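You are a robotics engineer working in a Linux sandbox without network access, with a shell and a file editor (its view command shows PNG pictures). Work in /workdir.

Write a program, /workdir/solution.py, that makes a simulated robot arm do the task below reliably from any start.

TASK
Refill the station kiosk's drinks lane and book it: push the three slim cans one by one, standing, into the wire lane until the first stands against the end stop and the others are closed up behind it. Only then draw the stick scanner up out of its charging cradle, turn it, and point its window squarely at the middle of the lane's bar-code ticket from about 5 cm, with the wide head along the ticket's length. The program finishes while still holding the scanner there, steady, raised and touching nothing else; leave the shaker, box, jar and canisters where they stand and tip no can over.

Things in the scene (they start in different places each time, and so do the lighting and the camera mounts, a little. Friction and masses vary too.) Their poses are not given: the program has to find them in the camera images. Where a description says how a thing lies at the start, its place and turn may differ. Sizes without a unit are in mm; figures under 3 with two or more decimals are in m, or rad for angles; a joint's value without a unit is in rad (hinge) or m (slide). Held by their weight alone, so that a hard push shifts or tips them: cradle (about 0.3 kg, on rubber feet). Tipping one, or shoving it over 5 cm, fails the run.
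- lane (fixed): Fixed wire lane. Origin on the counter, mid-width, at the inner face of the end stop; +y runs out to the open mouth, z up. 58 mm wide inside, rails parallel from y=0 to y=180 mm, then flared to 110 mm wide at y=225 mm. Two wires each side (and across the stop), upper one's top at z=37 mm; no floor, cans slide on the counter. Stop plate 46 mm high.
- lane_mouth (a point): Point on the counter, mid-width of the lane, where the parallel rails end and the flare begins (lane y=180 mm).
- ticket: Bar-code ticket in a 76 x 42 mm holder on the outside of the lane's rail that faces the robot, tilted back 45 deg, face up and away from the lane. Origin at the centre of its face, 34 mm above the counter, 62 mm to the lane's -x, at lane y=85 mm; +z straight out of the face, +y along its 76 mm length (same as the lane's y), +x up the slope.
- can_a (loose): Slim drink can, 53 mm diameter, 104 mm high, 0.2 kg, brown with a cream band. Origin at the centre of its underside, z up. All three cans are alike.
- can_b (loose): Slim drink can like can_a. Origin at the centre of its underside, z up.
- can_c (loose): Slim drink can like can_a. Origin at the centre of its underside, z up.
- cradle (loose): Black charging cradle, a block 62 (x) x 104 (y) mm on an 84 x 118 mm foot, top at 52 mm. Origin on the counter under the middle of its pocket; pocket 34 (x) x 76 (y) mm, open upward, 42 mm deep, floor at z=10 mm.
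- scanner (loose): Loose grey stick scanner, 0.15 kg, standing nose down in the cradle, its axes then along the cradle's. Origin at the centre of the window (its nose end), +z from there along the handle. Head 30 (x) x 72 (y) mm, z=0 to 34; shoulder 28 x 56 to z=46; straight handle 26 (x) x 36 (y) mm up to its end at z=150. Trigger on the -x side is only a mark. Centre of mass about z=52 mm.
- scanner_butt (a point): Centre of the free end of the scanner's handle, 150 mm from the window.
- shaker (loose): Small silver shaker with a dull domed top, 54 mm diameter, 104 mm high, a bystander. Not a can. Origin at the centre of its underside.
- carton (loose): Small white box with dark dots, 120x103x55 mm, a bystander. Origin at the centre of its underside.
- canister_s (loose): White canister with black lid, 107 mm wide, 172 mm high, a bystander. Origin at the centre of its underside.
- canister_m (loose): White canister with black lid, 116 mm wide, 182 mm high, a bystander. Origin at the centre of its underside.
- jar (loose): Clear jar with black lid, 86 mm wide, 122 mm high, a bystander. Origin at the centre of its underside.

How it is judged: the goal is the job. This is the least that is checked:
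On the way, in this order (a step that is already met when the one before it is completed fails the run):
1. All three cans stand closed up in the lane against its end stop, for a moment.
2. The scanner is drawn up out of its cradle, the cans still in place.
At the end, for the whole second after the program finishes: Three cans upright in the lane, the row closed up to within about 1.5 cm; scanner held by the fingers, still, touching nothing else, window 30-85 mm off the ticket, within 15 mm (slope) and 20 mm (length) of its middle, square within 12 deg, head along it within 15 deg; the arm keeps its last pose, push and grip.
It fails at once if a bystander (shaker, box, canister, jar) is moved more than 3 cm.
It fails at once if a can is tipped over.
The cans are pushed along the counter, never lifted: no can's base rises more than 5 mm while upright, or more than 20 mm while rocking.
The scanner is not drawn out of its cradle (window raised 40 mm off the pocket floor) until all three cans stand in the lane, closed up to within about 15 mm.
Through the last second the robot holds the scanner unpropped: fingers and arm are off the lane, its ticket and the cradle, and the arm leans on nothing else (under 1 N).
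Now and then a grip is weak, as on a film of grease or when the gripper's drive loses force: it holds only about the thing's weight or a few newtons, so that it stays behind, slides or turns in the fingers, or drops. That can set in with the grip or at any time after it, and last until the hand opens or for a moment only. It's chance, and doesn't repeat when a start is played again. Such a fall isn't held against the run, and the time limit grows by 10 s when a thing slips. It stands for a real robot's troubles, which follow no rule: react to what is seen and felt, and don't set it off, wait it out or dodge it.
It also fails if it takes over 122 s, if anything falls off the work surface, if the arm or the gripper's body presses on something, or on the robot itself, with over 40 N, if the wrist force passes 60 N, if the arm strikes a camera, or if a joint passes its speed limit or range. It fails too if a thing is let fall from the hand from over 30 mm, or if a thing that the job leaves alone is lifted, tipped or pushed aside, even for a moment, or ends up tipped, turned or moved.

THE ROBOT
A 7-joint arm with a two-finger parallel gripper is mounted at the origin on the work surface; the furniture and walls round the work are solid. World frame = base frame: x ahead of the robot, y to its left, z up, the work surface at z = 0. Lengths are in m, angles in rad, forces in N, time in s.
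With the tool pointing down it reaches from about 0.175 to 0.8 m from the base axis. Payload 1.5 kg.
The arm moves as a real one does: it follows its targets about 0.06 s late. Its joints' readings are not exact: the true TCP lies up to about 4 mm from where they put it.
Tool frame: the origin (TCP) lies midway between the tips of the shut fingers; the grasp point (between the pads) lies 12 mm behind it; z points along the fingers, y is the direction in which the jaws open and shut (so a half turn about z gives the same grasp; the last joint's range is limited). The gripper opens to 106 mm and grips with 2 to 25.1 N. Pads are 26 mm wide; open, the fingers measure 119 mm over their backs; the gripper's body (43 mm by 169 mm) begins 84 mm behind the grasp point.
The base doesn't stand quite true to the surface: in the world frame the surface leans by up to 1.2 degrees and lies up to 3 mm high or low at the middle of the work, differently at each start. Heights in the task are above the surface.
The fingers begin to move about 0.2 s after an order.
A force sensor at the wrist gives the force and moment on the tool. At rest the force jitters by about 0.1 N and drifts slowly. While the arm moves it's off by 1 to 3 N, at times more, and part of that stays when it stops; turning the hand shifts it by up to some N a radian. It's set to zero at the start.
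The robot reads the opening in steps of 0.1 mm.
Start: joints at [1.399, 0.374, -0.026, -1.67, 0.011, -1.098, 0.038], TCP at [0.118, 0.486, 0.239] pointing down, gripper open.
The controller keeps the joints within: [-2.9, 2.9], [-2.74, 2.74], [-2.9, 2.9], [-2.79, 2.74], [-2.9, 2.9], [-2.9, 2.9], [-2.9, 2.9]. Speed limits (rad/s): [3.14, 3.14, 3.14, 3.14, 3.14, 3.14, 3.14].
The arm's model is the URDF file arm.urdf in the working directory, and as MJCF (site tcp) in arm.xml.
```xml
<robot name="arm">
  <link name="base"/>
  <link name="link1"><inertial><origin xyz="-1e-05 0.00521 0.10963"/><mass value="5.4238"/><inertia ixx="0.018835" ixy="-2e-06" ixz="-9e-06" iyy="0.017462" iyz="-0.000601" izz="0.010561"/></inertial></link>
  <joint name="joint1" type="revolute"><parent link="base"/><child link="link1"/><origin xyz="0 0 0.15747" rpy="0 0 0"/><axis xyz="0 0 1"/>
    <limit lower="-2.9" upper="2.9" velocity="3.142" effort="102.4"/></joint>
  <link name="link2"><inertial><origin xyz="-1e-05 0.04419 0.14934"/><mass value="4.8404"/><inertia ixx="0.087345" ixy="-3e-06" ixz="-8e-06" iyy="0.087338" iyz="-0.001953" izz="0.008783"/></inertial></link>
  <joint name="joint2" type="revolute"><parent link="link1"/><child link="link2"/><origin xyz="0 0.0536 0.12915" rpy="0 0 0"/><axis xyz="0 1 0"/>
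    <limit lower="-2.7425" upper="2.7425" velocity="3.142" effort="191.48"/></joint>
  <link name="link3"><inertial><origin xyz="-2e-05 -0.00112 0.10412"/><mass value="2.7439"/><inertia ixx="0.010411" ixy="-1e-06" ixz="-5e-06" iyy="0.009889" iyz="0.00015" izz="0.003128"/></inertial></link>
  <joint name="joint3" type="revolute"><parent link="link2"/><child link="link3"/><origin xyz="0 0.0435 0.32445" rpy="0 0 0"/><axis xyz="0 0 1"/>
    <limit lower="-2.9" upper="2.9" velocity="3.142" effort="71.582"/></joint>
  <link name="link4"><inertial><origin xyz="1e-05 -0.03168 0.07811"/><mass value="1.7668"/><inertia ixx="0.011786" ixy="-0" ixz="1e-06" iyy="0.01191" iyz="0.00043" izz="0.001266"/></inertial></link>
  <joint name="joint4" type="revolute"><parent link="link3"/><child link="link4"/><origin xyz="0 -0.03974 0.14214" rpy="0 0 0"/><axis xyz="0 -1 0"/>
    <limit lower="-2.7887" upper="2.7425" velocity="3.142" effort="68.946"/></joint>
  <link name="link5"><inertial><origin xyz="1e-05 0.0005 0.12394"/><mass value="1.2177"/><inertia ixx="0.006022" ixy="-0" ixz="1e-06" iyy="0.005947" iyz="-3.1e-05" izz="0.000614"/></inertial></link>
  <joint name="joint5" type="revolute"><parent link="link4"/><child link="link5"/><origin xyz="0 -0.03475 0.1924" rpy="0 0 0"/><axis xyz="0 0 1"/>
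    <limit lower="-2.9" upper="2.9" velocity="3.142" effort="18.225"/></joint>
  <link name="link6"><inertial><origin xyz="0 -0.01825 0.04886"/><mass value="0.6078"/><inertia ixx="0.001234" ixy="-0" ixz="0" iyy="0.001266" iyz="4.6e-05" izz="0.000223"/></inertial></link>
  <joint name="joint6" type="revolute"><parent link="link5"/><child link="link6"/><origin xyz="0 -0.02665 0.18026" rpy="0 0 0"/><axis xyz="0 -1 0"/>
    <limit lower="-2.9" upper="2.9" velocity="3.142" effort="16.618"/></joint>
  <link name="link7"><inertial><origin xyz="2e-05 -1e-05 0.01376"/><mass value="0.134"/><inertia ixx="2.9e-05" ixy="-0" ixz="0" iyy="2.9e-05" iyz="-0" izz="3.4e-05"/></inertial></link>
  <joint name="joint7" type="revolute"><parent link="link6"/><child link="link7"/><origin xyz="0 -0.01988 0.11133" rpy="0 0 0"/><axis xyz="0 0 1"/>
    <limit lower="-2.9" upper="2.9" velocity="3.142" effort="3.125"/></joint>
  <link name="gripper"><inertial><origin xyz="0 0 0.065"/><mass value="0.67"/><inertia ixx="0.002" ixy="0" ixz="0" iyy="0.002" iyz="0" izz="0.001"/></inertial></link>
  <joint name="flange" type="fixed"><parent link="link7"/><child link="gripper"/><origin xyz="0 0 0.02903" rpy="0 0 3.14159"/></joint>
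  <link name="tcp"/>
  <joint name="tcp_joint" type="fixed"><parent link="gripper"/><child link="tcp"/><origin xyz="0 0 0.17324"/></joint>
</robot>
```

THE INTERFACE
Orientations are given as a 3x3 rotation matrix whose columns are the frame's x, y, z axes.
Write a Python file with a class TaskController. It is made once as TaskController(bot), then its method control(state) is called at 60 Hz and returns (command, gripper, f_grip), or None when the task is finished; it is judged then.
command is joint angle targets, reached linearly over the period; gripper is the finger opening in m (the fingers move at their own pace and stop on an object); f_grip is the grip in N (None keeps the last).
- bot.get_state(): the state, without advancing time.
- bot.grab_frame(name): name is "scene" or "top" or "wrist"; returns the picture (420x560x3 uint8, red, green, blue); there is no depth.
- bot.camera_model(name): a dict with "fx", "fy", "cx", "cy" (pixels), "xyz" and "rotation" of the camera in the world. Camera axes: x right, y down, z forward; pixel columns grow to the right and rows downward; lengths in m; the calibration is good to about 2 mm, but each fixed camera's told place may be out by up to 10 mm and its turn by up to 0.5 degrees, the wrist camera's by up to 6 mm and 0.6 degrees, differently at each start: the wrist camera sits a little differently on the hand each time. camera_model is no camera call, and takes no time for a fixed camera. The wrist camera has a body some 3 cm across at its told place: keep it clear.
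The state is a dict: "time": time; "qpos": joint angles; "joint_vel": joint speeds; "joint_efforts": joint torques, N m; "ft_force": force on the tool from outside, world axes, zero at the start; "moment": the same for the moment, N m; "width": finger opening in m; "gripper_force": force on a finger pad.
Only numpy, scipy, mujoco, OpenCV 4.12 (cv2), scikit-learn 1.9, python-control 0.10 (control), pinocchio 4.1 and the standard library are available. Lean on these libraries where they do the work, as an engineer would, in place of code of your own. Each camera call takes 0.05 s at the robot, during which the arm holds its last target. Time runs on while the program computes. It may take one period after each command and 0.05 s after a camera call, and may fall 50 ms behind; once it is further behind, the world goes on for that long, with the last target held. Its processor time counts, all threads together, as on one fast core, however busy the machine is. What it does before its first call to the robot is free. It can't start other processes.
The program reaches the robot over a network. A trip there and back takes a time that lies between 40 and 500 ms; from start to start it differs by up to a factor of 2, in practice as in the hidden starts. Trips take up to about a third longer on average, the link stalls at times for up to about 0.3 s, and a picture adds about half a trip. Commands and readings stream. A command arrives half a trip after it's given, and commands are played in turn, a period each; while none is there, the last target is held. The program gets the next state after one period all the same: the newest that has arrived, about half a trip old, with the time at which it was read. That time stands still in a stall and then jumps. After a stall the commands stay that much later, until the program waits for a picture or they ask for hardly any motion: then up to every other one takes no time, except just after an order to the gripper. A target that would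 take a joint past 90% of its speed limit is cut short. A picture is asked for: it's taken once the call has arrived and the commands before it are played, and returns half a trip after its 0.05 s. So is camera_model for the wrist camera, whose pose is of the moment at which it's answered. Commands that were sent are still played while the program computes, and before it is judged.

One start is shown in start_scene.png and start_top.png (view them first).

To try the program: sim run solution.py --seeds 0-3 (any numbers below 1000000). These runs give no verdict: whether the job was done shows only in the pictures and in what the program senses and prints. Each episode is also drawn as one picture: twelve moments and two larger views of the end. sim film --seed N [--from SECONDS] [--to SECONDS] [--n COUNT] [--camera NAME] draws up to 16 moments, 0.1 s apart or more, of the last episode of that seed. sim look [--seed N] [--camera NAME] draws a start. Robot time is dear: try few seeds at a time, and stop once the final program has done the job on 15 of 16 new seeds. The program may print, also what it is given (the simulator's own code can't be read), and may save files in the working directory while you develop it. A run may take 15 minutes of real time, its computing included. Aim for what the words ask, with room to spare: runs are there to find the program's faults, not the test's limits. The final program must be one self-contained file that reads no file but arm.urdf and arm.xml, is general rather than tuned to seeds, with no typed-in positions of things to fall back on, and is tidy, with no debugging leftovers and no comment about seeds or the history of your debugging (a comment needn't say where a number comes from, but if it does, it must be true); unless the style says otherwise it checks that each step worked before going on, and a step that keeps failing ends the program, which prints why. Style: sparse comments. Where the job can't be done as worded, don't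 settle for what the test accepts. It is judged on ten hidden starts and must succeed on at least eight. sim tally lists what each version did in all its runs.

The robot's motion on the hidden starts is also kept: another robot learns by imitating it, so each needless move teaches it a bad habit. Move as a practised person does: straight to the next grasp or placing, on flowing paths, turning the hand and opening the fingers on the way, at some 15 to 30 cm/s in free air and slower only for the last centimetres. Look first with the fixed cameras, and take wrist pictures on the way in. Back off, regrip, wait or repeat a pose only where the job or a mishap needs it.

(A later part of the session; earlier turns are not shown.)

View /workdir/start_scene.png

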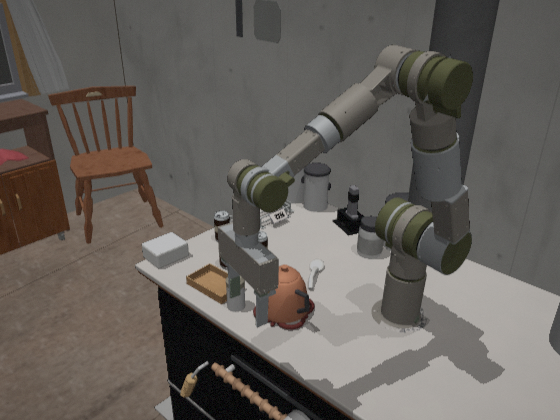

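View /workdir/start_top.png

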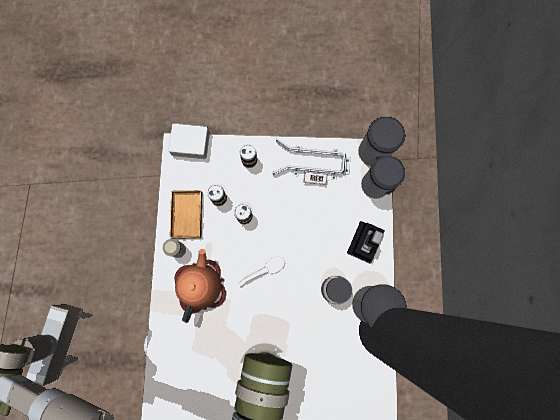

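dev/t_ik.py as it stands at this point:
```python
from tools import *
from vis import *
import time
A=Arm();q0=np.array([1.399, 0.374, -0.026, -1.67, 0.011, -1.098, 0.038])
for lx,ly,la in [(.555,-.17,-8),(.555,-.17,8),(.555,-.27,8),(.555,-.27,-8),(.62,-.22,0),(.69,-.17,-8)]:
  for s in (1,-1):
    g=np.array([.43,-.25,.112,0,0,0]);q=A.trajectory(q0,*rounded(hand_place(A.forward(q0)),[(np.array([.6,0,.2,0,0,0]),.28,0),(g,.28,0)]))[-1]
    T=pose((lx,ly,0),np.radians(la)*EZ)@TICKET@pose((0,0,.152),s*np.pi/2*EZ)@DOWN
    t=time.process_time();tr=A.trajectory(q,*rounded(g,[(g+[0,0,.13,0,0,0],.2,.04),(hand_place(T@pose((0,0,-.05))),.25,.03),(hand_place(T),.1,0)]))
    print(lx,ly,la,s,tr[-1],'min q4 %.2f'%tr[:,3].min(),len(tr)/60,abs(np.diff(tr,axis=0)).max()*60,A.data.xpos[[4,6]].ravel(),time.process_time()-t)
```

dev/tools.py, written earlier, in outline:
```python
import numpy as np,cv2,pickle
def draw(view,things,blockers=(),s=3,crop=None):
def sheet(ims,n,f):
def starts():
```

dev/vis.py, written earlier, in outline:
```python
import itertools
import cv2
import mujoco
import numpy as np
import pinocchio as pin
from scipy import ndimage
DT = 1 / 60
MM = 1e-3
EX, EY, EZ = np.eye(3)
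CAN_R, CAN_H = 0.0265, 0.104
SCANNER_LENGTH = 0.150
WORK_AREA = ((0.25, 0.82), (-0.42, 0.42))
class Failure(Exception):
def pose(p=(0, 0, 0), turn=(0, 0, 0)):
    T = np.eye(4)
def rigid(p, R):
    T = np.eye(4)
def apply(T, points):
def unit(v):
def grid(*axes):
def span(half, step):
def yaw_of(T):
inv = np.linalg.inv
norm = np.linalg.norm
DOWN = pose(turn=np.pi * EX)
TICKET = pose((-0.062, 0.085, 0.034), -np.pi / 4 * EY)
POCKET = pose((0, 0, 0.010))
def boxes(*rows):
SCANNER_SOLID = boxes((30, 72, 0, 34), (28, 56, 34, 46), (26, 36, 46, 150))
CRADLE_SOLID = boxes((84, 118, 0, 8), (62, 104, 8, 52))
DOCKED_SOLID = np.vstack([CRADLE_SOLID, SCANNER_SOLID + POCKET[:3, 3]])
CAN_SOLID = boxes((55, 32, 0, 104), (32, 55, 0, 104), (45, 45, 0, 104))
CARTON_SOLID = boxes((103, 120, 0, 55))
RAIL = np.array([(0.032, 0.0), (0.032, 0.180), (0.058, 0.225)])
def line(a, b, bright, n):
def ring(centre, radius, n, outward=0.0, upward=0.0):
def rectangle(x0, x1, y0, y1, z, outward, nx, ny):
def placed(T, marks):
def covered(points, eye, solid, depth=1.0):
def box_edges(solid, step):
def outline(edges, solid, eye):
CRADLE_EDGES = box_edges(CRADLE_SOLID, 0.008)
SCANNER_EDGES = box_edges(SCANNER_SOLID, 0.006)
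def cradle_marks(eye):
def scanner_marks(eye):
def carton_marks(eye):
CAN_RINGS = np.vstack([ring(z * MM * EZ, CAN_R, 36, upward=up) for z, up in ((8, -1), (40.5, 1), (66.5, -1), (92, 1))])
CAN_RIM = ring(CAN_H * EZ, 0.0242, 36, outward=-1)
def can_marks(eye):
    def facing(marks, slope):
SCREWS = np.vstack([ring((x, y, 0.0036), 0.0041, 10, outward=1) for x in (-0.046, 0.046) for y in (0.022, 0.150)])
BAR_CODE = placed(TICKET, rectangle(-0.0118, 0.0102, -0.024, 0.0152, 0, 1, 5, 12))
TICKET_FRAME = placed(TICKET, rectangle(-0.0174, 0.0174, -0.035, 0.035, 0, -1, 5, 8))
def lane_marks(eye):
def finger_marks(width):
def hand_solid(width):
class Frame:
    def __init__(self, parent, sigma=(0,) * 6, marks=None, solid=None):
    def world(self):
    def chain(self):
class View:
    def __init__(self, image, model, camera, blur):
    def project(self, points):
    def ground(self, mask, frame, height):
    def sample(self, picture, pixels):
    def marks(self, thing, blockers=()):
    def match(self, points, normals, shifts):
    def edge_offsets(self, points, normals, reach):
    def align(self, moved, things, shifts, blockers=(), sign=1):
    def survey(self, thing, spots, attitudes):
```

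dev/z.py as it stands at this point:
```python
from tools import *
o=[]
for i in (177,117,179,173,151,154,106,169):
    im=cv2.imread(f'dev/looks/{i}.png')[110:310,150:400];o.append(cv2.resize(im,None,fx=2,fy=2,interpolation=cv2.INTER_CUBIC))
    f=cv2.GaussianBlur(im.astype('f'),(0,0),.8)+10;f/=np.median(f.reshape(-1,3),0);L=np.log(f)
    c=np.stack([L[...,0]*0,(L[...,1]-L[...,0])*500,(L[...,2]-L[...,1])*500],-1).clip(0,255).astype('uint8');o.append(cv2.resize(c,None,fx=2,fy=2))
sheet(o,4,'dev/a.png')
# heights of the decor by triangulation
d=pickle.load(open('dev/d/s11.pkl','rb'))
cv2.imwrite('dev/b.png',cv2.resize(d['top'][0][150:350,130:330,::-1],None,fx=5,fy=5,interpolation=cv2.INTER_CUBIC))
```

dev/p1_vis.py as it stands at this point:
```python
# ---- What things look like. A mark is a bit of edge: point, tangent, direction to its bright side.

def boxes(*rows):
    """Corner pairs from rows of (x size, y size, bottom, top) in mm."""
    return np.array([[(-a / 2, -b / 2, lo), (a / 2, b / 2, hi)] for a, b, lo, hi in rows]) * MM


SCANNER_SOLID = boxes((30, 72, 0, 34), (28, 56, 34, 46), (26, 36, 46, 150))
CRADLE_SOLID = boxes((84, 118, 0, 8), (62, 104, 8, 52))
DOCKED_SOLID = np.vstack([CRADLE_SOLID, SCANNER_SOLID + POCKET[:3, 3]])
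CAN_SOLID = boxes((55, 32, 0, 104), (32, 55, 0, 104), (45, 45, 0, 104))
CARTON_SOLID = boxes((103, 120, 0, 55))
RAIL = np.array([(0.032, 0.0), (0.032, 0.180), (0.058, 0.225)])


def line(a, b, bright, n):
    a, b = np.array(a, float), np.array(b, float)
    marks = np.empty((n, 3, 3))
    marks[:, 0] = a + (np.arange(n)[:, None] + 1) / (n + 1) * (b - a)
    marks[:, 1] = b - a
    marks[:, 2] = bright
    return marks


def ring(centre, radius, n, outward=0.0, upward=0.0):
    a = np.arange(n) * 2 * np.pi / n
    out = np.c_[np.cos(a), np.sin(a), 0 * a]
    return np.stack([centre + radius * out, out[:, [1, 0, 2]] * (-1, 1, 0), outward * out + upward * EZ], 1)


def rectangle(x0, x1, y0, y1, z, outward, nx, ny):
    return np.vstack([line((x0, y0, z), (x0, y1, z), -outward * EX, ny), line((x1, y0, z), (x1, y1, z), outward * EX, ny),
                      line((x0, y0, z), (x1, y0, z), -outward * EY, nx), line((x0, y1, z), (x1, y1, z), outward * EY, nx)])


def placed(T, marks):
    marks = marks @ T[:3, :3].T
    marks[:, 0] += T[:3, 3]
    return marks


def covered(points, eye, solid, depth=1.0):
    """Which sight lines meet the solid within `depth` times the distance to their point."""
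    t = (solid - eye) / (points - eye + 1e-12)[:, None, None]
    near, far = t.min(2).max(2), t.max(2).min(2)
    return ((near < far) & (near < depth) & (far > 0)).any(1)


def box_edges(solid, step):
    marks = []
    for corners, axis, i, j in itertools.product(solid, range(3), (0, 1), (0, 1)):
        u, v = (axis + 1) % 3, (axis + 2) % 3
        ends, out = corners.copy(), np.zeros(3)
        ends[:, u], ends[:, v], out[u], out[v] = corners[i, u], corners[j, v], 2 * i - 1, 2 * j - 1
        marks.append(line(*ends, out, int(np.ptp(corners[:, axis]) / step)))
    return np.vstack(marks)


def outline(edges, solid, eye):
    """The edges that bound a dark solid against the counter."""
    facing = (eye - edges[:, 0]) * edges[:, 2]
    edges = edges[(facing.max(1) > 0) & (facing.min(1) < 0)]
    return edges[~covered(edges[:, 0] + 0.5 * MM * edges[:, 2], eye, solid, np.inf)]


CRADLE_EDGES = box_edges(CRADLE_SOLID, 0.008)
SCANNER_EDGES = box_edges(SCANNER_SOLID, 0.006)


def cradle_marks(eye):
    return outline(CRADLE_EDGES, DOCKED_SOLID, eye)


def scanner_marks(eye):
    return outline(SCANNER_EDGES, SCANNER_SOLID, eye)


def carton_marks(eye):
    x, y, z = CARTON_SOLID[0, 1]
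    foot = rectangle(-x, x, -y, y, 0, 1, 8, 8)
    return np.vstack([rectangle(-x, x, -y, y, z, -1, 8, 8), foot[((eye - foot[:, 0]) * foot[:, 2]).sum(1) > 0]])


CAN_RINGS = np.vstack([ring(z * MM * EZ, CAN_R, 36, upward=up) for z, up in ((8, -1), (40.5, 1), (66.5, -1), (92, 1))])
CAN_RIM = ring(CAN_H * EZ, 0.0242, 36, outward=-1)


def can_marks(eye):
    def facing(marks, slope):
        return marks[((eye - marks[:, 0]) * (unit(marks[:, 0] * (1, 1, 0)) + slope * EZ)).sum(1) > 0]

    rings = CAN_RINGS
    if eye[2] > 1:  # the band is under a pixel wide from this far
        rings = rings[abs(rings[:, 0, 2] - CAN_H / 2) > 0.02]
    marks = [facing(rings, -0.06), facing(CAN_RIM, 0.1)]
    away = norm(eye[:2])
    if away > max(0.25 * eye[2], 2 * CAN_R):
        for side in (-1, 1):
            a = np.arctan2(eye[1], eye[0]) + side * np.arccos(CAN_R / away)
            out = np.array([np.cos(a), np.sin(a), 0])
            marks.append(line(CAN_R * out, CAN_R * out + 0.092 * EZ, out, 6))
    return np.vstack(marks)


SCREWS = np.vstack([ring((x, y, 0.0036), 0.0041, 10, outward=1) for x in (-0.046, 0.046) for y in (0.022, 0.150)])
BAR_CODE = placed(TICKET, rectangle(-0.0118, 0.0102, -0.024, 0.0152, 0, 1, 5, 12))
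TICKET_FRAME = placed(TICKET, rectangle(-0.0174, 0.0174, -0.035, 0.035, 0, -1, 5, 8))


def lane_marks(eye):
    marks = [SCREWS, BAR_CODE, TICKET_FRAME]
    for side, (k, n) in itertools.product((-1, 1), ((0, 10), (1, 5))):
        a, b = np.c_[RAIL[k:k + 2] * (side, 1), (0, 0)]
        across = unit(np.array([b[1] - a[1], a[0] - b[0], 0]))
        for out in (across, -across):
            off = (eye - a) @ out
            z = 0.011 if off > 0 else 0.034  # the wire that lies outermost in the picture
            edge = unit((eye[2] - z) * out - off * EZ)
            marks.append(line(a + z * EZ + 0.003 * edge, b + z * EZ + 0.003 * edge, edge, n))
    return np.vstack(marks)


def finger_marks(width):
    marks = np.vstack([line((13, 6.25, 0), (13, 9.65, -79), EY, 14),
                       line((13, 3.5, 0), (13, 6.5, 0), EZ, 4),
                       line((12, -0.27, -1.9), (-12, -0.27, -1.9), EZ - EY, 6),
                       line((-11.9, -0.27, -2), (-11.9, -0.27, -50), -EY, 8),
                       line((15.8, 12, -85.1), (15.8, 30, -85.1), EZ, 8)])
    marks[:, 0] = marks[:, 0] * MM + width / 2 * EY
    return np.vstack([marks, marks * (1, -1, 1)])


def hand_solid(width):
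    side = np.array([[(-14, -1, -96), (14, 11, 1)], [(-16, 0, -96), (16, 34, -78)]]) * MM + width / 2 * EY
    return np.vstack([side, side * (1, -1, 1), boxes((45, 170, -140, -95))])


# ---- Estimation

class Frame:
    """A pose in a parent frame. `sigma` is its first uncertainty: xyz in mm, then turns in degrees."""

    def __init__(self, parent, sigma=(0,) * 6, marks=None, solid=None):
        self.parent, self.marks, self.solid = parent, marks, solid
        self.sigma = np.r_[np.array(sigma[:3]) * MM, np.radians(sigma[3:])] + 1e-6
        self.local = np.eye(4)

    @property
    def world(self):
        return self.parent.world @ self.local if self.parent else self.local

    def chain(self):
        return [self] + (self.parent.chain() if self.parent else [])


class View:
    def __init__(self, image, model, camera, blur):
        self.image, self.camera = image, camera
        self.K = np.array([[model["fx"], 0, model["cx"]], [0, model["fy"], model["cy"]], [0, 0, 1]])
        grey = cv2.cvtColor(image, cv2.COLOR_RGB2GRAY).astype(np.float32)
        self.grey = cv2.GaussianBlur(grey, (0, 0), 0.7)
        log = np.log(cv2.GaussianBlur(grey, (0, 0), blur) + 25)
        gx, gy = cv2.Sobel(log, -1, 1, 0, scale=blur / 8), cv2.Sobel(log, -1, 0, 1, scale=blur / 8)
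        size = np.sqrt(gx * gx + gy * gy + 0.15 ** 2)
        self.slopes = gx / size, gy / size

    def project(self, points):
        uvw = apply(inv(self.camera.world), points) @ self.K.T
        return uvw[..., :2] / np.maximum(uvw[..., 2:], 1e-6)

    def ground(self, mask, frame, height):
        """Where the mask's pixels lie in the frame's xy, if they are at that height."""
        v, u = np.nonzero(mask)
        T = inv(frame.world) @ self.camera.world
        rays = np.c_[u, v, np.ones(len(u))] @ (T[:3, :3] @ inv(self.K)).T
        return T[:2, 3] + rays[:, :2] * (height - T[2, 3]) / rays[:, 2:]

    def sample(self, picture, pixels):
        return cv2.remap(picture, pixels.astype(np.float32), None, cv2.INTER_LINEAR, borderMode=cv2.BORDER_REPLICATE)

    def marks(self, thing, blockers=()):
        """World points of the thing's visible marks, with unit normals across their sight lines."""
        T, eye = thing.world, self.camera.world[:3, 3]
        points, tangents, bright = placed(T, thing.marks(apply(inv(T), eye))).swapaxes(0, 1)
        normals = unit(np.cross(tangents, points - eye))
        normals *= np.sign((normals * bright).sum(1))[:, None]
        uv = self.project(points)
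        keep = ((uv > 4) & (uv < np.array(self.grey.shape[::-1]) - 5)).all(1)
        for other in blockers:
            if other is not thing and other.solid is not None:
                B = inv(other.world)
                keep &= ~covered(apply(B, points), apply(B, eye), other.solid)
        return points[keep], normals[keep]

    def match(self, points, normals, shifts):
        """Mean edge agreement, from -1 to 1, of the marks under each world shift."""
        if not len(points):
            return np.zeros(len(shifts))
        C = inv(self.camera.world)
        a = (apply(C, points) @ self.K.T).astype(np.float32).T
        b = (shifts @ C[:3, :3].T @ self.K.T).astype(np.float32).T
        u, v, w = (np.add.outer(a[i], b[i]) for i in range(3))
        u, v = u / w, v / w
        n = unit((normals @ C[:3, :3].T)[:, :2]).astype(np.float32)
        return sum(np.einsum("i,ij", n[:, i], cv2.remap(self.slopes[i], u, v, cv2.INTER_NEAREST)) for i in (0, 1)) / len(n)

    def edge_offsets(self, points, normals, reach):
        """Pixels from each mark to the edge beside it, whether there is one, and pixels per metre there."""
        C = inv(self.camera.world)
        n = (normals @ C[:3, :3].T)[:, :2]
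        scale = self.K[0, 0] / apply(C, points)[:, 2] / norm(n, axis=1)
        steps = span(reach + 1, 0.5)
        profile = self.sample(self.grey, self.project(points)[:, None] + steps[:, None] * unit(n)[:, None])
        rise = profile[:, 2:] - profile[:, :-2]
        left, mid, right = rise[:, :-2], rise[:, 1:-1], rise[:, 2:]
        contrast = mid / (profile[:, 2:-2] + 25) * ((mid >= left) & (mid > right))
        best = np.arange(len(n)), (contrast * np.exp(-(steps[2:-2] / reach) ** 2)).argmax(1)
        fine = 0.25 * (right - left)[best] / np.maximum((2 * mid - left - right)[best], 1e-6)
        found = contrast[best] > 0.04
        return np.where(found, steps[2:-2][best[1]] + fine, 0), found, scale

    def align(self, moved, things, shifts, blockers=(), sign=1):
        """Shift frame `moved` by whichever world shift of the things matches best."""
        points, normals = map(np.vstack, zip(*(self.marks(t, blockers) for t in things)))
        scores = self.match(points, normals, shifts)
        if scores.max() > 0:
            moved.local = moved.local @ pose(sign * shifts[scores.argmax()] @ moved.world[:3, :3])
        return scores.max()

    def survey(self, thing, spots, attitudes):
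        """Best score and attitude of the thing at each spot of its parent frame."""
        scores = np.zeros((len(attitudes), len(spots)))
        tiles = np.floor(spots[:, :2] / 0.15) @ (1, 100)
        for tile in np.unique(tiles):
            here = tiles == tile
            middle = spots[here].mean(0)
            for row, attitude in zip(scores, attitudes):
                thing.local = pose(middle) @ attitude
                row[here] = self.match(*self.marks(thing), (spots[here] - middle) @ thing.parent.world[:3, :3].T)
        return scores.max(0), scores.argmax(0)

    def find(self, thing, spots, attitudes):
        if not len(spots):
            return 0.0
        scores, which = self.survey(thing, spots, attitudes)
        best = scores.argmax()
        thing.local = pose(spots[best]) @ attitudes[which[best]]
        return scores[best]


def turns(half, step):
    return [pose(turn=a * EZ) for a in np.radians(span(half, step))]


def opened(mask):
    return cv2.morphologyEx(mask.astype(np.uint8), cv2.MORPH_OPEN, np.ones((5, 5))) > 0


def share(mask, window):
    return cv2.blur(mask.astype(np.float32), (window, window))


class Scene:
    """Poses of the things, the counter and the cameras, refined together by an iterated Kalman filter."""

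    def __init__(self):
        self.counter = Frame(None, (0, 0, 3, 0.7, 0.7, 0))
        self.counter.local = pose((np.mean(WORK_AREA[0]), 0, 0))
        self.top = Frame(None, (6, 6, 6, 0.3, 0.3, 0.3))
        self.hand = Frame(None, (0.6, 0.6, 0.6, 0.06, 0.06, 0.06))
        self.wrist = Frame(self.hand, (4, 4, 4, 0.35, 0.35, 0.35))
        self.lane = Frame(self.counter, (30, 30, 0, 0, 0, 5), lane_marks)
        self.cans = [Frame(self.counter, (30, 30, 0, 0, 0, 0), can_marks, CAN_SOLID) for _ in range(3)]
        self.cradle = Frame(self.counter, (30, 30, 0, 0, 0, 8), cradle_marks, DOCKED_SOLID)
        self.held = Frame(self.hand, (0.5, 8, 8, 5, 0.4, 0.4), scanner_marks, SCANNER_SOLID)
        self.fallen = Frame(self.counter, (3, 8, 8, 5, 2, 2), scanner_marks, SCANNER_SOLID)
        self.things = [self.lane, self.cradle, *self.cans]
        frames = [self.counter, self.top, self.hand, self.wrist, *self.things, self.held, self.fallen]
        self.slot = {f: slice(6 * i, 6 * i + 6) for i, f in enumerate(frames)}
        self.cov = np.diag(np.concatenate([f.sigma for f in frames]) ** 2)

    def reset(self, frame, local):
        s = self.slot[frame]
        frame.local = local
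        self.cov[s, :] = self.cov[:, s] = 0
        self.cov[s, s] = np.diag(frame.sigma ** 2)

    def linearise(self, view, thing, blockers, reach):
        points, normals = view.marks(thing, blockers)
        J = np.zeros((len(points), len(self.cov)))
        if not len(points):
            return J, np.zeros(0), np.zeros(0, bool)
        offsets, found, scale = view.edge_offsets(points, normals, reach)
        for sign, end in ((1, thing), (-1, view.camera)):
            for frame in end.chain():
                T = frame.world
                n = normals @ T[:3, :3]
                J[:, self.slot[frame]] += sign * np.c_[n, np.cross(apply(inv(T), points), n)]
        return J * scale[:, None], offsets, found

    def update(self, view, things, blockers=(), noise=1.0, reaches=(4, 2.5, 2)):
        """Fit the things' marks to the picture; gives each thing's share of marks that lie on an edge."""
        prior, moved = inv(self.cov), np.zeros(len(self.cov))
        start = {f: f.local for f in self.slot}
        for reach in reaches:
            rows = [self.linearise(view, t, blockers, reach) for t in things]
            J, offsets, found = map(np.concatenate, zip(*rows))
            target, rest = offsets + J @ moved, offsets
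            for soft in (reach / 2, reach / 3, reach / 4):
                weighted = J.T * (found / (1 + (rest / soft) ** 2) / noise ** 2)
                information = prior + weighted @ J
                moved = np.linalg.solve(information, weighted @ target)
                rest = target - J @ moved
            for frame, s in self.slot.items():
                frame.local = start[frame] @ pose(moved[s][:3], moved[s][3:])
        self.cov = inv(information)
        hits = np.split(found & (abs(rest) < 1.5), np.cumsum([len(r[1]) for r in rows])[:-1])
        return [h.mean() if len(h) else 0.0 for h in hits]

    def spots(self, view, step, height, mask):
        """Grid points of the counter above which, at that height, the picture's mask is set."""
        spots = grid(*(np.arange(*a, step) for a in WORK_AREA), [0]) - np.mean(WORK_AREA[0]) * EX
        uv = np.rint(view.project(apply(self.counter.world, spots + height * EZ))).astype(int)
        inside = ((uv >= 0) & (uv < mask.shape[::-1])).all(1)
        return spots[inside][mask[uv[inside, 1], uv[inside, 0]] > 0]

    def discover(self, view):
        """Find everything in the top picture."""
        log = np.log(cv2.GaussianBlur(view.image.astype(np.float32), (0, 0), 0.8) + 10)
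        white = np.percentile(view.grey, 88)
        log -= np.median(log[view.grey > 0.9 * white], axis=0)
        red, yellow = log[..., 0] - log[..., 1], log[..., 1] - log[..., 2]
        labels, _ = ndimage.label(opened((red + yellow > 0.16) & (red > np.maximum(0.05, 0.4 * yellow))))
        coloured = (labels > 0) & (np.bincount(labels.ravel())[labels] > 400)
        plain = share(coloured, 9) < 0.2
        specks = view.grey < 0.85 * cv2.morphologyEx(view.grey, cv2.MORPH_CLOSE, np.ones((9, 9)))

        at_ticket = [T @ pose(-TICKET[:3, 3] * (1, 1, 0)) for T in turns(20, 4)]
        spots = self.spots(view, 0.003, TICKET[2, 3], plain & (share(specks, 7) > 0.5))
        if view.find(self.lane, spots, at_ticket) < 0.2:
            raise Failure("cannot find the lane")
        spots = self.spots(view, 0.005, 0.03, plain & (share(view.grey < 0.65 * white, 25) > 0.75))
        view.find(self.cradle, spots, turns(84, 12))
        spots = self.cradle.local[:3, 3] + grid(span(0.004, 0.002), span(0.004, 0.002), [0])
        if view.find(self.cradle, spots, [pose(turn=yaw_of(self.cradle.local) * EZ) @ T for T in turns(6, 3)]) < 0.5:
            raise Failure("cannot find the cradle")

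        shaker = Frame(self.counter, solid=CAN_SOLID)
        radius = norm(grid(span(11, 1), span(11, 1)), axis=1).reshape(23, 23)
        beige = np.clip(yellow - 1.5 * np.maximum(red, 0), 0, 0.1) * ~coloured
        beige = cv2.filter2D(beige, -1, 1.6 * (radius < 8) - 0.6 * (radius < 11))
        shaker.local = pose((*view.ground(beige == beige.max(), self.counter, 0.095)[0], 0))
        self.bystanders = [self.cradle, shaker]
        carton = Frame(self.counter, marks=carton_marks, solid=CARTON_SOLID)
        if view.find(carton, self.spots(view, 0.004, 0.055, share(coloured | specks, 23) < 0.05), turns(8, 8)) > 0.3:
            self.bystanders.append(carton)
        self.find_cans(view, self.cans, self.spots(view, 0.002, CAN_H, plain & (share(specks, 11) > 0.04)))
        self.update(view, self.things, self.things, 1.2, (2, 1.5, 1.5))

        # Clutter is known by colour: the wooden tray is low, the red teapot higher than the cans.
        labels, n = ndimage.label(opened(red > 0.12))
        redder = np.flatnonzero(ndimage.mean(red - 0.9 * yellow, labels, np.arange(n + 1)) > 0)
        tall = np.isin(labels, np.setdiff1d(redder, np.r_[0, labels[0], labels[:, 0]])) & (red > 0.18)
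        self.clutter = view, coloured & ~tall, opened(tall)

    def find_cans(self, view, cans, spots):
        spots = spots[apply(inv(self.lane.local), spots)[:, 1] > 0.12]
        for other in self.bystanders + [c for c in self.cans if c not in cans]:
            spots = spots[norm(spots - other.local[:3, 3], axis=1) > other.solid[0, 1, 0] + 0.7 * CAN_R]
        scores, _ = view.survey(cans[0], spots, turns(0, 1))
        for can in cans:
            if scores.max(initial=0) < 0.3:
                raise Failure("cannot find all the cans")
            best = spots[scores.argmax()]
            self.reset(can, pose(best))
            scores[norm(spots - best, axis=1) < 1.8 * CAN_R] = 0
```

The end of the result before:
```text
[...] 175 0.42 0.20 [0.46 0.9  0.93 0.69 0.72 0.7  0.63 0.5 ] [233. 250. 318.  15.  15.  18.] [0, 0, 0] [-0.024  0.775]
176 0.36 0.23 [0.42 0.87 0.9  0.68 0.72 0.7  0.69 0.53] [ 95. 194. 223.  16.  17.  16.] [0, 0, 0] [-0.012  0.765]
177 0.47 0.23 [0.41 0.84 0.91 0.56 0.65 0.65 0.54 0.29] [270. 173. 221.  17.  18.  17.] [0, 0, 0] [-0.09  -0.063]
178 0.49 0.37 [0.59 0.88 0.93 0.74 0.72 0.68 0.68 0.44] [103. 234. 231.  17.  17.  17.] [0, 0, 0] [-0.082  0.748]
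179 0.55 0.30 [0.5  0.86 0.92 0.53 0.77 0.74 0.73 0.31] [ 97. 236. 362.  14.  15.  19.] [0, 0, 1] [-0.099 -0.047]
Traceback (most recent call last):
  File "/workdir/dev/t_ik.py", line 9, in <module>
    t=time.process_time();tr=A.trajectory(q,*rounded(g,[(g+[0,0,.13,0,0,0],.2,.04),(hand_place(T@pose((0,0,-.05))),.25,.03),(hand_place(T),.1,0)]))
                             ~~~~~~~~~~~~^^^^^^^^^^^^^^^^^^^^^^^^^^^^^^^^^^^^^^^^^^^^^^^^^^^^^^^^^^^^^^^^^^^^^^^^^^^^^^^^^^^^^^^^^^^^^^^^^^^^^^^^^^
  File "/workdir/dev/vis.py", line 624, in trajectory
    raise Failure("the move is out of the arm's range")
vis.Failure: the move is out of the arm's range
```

```bash
cd /workdir; python - <<'E'
s=open('dev/p1_vis.py').read()
a=s.index("        radius = norm(grid(span(11");b=s.index("        self.bystanders = [")
s=s[:a]+'''        radius = norm(grid(span(12, 1), span(12, 1)), axis=1).reshape(25, 25)
        beige = cv2.filter2D(np.clip(yellow - 1.5 * np.maximum(red, 0), 0, 0.1), -1, 1.8 * (radius < 8) - 0.8 * (radius < 12))
        spots = self.spots(view, 0.003, 0.095, share(coloured, 15) < 0.2)
        pixels = view.project(apply(self.counter.world, spots + 0.095 * EZ))
        shaker.local = pose(spots[ndimage.map_coordinates(beige.T, pixels.T, order=1).argmax()])
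'''+s[b:]
open('dev/p1_vis.py','w').write(s)
E
cat dev/p0_head.py dev/p1_vis.py dev/p2_plan.py dev/p3_arm.py > dev/vis.py; export OPENBLAS_NUM_THREADS=1; python dev/t_top.py > dev/o1 &
sed -i 's/^A=Arm();/A=Arm();A.model.jnt_range[:]*=2;/' dev/t_ik.py; python dev/t_ik.py; wait; sed -E 's/^([0-9]+) .*\[([^[]*)\]$/\1:\2/' dev/o1 | paste -sd'|'
```

```text
0.555 -0.17 -8 1 [-0.376  0.307 -0.17  -2.648  2.594 -0.638 -4.51 ] min q4 -2.66 3.55 1.7999909777710776 [ 0.146  0.005  0.733  0.179 -0.051  0.366] 0.02615273699999998
0.555 -0.17 -8 -1 [-0.357  0.31  -0.19  -2.643  2.586 -0.639 -1.357] min q4 -2.65 3.1 1.799987801893237 [ 0.147  0.007  0.733  0.18  -0.051  0.366] 0.02301920099999999
0.555 -0.17 8 1 [-0.87   0.304 -0.023 -2.53   1.786 -0.676 -4.28 ] min q4 -2.53 3.316666666666667 1.799976861389574 [ 0.133 -0.069  0.732  0.164 -0.157  0.369] 0.01898771399999999
0.555 -0.17 8 -1 [-0.757  0.329 -0.15  -2.503  1.774 -0.716 -1.115] min q4 -2.50 2.433333333333333 1.7999517541445176 [ 0.145 -0.058  0.73   0.164 -0.157  0.369] 0.018315174000000045
0.555 -0.27 8 1 [-1.143  0.358  0.103 -2.354  1.468 -0.685 -4.077] min q4 -2.36 3.2333333333333334 1.7999773784072026 [ 0.122 -0.128  0.722  0.166 -0.255  0.372] 0.017540933000000036
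0.555 -0.27 8 -1 [-0.961  0.4   -0.12  -2.307  1.484 -0.77  -0.94 ] min q4 -2.31 2.216666666666667 1.799947120482217 [ 0.149 -0.112  0.718  0.166 -0.255  0.372] 0.016421545999999898
0.555 -0.27 -8 1 [-0.787  0.323 -0.069 -2.511  2.128 -0.598 -4.322] min q4 -2.52 3.3333333333333335 1.7999857977422984 [ 0.143 -0.063  0.73   0.182 -0.15   0.369] 0.01595143500000007
0.555 -0.27 -8 -1 [-0.686  0.343 -0.18  -2.485  2.099 -0.625 -1.132] min q4 -2.49 2.55 1.7999731206911562 [ 0.153 -0.05   0.728  0.183 -0.15   0.369] 0.017347154000000087
0.62 -0.22 0 1 [-0.738  0.347  0.043 -2.417  2.067 -0.529 -4.246] min q4 -2.44 3.3 1.7999832721532005 [ 0.157 -0.065  0.725  0.235 -0.153  0.37 ] 0.016870780999999946
0.62 -0.22 0 -1 [-0.612  0.37  -0.099 -2.384  2.026 -0.568 -1.042] min q4 -2.40 2.4833333333333334 1.7999662990736054 [ 0.168 -0.048  0.723  0.236 -0.152  0.37 ] 0.016099537000000108
0.69 -0.17 -8 1 [ 0.063  0.443 -0.107 -2.344  0.102  0.426 -1.557] min q4 -2.38 2.5 1.7956945813276526 [ 0.192  0.07   0.71   0.317 -0.012  0.363] 0.017945050000000018
0.69 -0.17 -8 -1 [-0.431  0.34   0.482 -2.413  0.567  0.434  1.054] min q4 -2.46 2.65 1.799926007057192 [ 0.183 -0.016  0.72   0.324 -0.015  0.37 ] 0.018868373999999966
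0:0.367 0.324|1:0.364 0.306|2:0.367 0.3  |3:0.367 0.282|4:0.358 0.291|no clear way to push a can to the lane|5:0.652 0.018|6:0.367 0.288|7:0.355 0.288|8:0.361 0.282|9:0.379 0.3  |10:0.364 0.288|11:0.346 0.291|100:0.385 0.288|101:0.367 0.288|102:0.367 0.279|103:0.358 0.306|104:0.367 0.282|105:0.358 0.27 |106:0.355 0.276|107:0.364 0.288|108:0.358 0.291|109:0.364 0.273|110:0.361 0.288|111:0.361 0.288|112:0.355 0.288|113:0.358 0.273|114:0.355 0.279|115:0.304 0.288|116:0.355 0.276|117:0.337 0.312|118:0.364 0.276|119:0.403 0.255|120:0.364 0.282|121:0.376 0.276|122:0.361 0.288|123:0.352 0.306|124:0.358 0.279|125:0.355 0.3  |126:0.337 0.306|127:0.352 0.3  |128:0.34  0.309|129:0.352 0.312|130:0.346 0.294|131:0.355 0.306|132:0.352 0.3  |133:0.373 0.27 |134:0.334 0.309|135:0.361 0.309|136:0.361 0.279|137:0.355 0.285|138:0.421 0.285|139:0.358 0.291|140:0.361 0.306|141:0.37  0.285|142:0.361 0.297|143:0.352 0.279|144:0.394 0.273|145:0.367 0.291|146:0.37  0.267|147:0.349 0.288|148:0.355 0.279|149:0.349 0.309|150:0.352 0.285|151:0.367 0.276|152:0.361 0.288|153:0.364 0.279|154:0.364 0.279|155:0.346 0.282|156:0.364 0.297|157:0.355 0.279|158:0.352 0.3  |159:0.364 0.315|160:0.373 0.255|161:0.361 0.288|162:0.358 0.285|163:0.376 0.285|164:0.352 0.297|165:0.433 0.264|166:0.358 0.285|167:0.361 0.276|168:0.361 0.291|169: 0.526 -0.147|170:0.361 0.276|171:0.373 0.273|172:0.367 0.324|173:0.364 0.291|174:0.349 0.303|175:0.349 0.27 |176:0.364 0.282|177:0.352 0.285|178:0.349 0.297|179:0.445 0.141
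```

```bash
cd /workdir; cat > dev/z.py <<'E'
from tools import *
from vis import *
from scipy.optimize import least_squares
d=pickle.load(open('dev/d/s1.pkl','rb'))
L=[]
def ray(n,u,v):
    c=d[n][1];r=c['rotation']@[(u-c['cx'])/c['fx'],(v-c['cy'])/c['fx'],1];return c['xyz'][:2],unit(r[:2])
g=d['top'][0].mean(2);print([(v,int(g[v,470])) for v in range(280,420,4)]);g=d['scene'][0].mean(2);print([(u,int(g[15,u])) for u in range(436,510,3)])
sheet([d['top'][0][...,::-1],d['scene'][0][...,::-1]],2,'dev/a.png')
g=cv2.blur(d['top'][0].mean(2),(3,3));vv=np.flatnonzero(g[270:,425]<45)+270;print(vv[0],vv[-1])
L=[ray('scene',442,15),ray('scene',502,15),ray('top',425,vv[0]),ray('top',425,vv[-1])]
s=least_squares(lambda x:[abs(r[0]*(x[1]-o[1])-r[1]*(x[0]-o[0]))-x[2] for o,r in L],[.12,-.38,.07]);print(s.x,s.fun)
m0=ndimage.map_coordinates;sc=[]
def m(*a,**k):
    r=m0(*a,**k);sc.append(r.max());return r
ndimage.map_coordinates=m
W=[];lay=[]
for i,im,c in starts():
    if i in(151,158,172):continue
    S=Scene();S.top.local=rigid(c['xyz'],c['rotation']);S.discover(View(im,c,S.top,1.))
    W.append((i,*apply(S.lane.world@TICKET,[0,0,.465])[:2],sc[-1]));lay.append((S.lane.world,S.cradle.world))
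W=np.array(W);print(W[W[:,2].argsort()][:12],W[W[:,3].argsort()][:8],np.sort(norm(W[:,1:3],axis=1))[:5]);pickle.dump(lay,open('dev/lay.pkl','wb'))
E
OPENBLAS_NUM_THREADS=1 python dev/z.py
```

```text
[(280, 67), (284, 64), (288, 63), (292, 65), (296, 68), (300, 45), (304, 38), (308, 39), (312, 31), (316, 38), (320, 38), (324, 31), (328, 39), (332, 31), (336, 33), (340, 28), (344, 32), (348, 31), (352, 30), (356, 30), (360, 37), (364, 38), (368, 33), (372, 30), (376, 33), (380, 35), (384, 36), (388, 37), (392, 36), (396, 34), (400, 57), (404, 62), (408, 64), (412, 64), (416, 64)]
[(436, 101), (439, 101), (442, 49), (445, 49), (448, 55), (451, 57), (454, 59), (457, 59), (460, 61), (463, 64), (466, 65), (469, 65), (472, 64), (475, 63), (478, 60), (481, 63), (484, 62), (487, 61), (490, 61), (493, 59), (496, 60), (499, 61), (502, 57), (505, 97), (508, 98)]
294 368
[ 0.133 -0.351  0.076] [ 0.002  0.001 -0.002 -0.001]
[[160.      0.198  -0.224  10.394]
 [170.      0.246  -0.222  11.308]
 [103.      0.248  -0.215  11.436]
 [126.      0.212  -0.204  10.624]
 [135.      0.215  -0.204   8.799]
 [127.      0.225  -0.204  10.587]
 [165.      0.328  -0.201   8.731]
 [137.      0.225  -0.201   5.111]
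 [153.      0.267  -0.2     9.544]
 [163.      0.292  -0.197  11.524]
 [116.      0.234  -0.197   7.408]
 [134.      0.245  -0.196   8.266]] [[  5.      0.272  -0.141   0.883]
 [  8.      0.213  -0.147   2.912]
 [137.      0.225  -0.201   5.111]
 [107.      0.293  -0.162   5.915]
 [171.      0.26   -0.102   6.173]
 [144.      0.332  -0.095   6.446]
 [115.      0.185  -0.167   6.739]
 [169.      0.211  -0.157   6.744]] [0.194 0.206 0.216 0.217 0.217]
```

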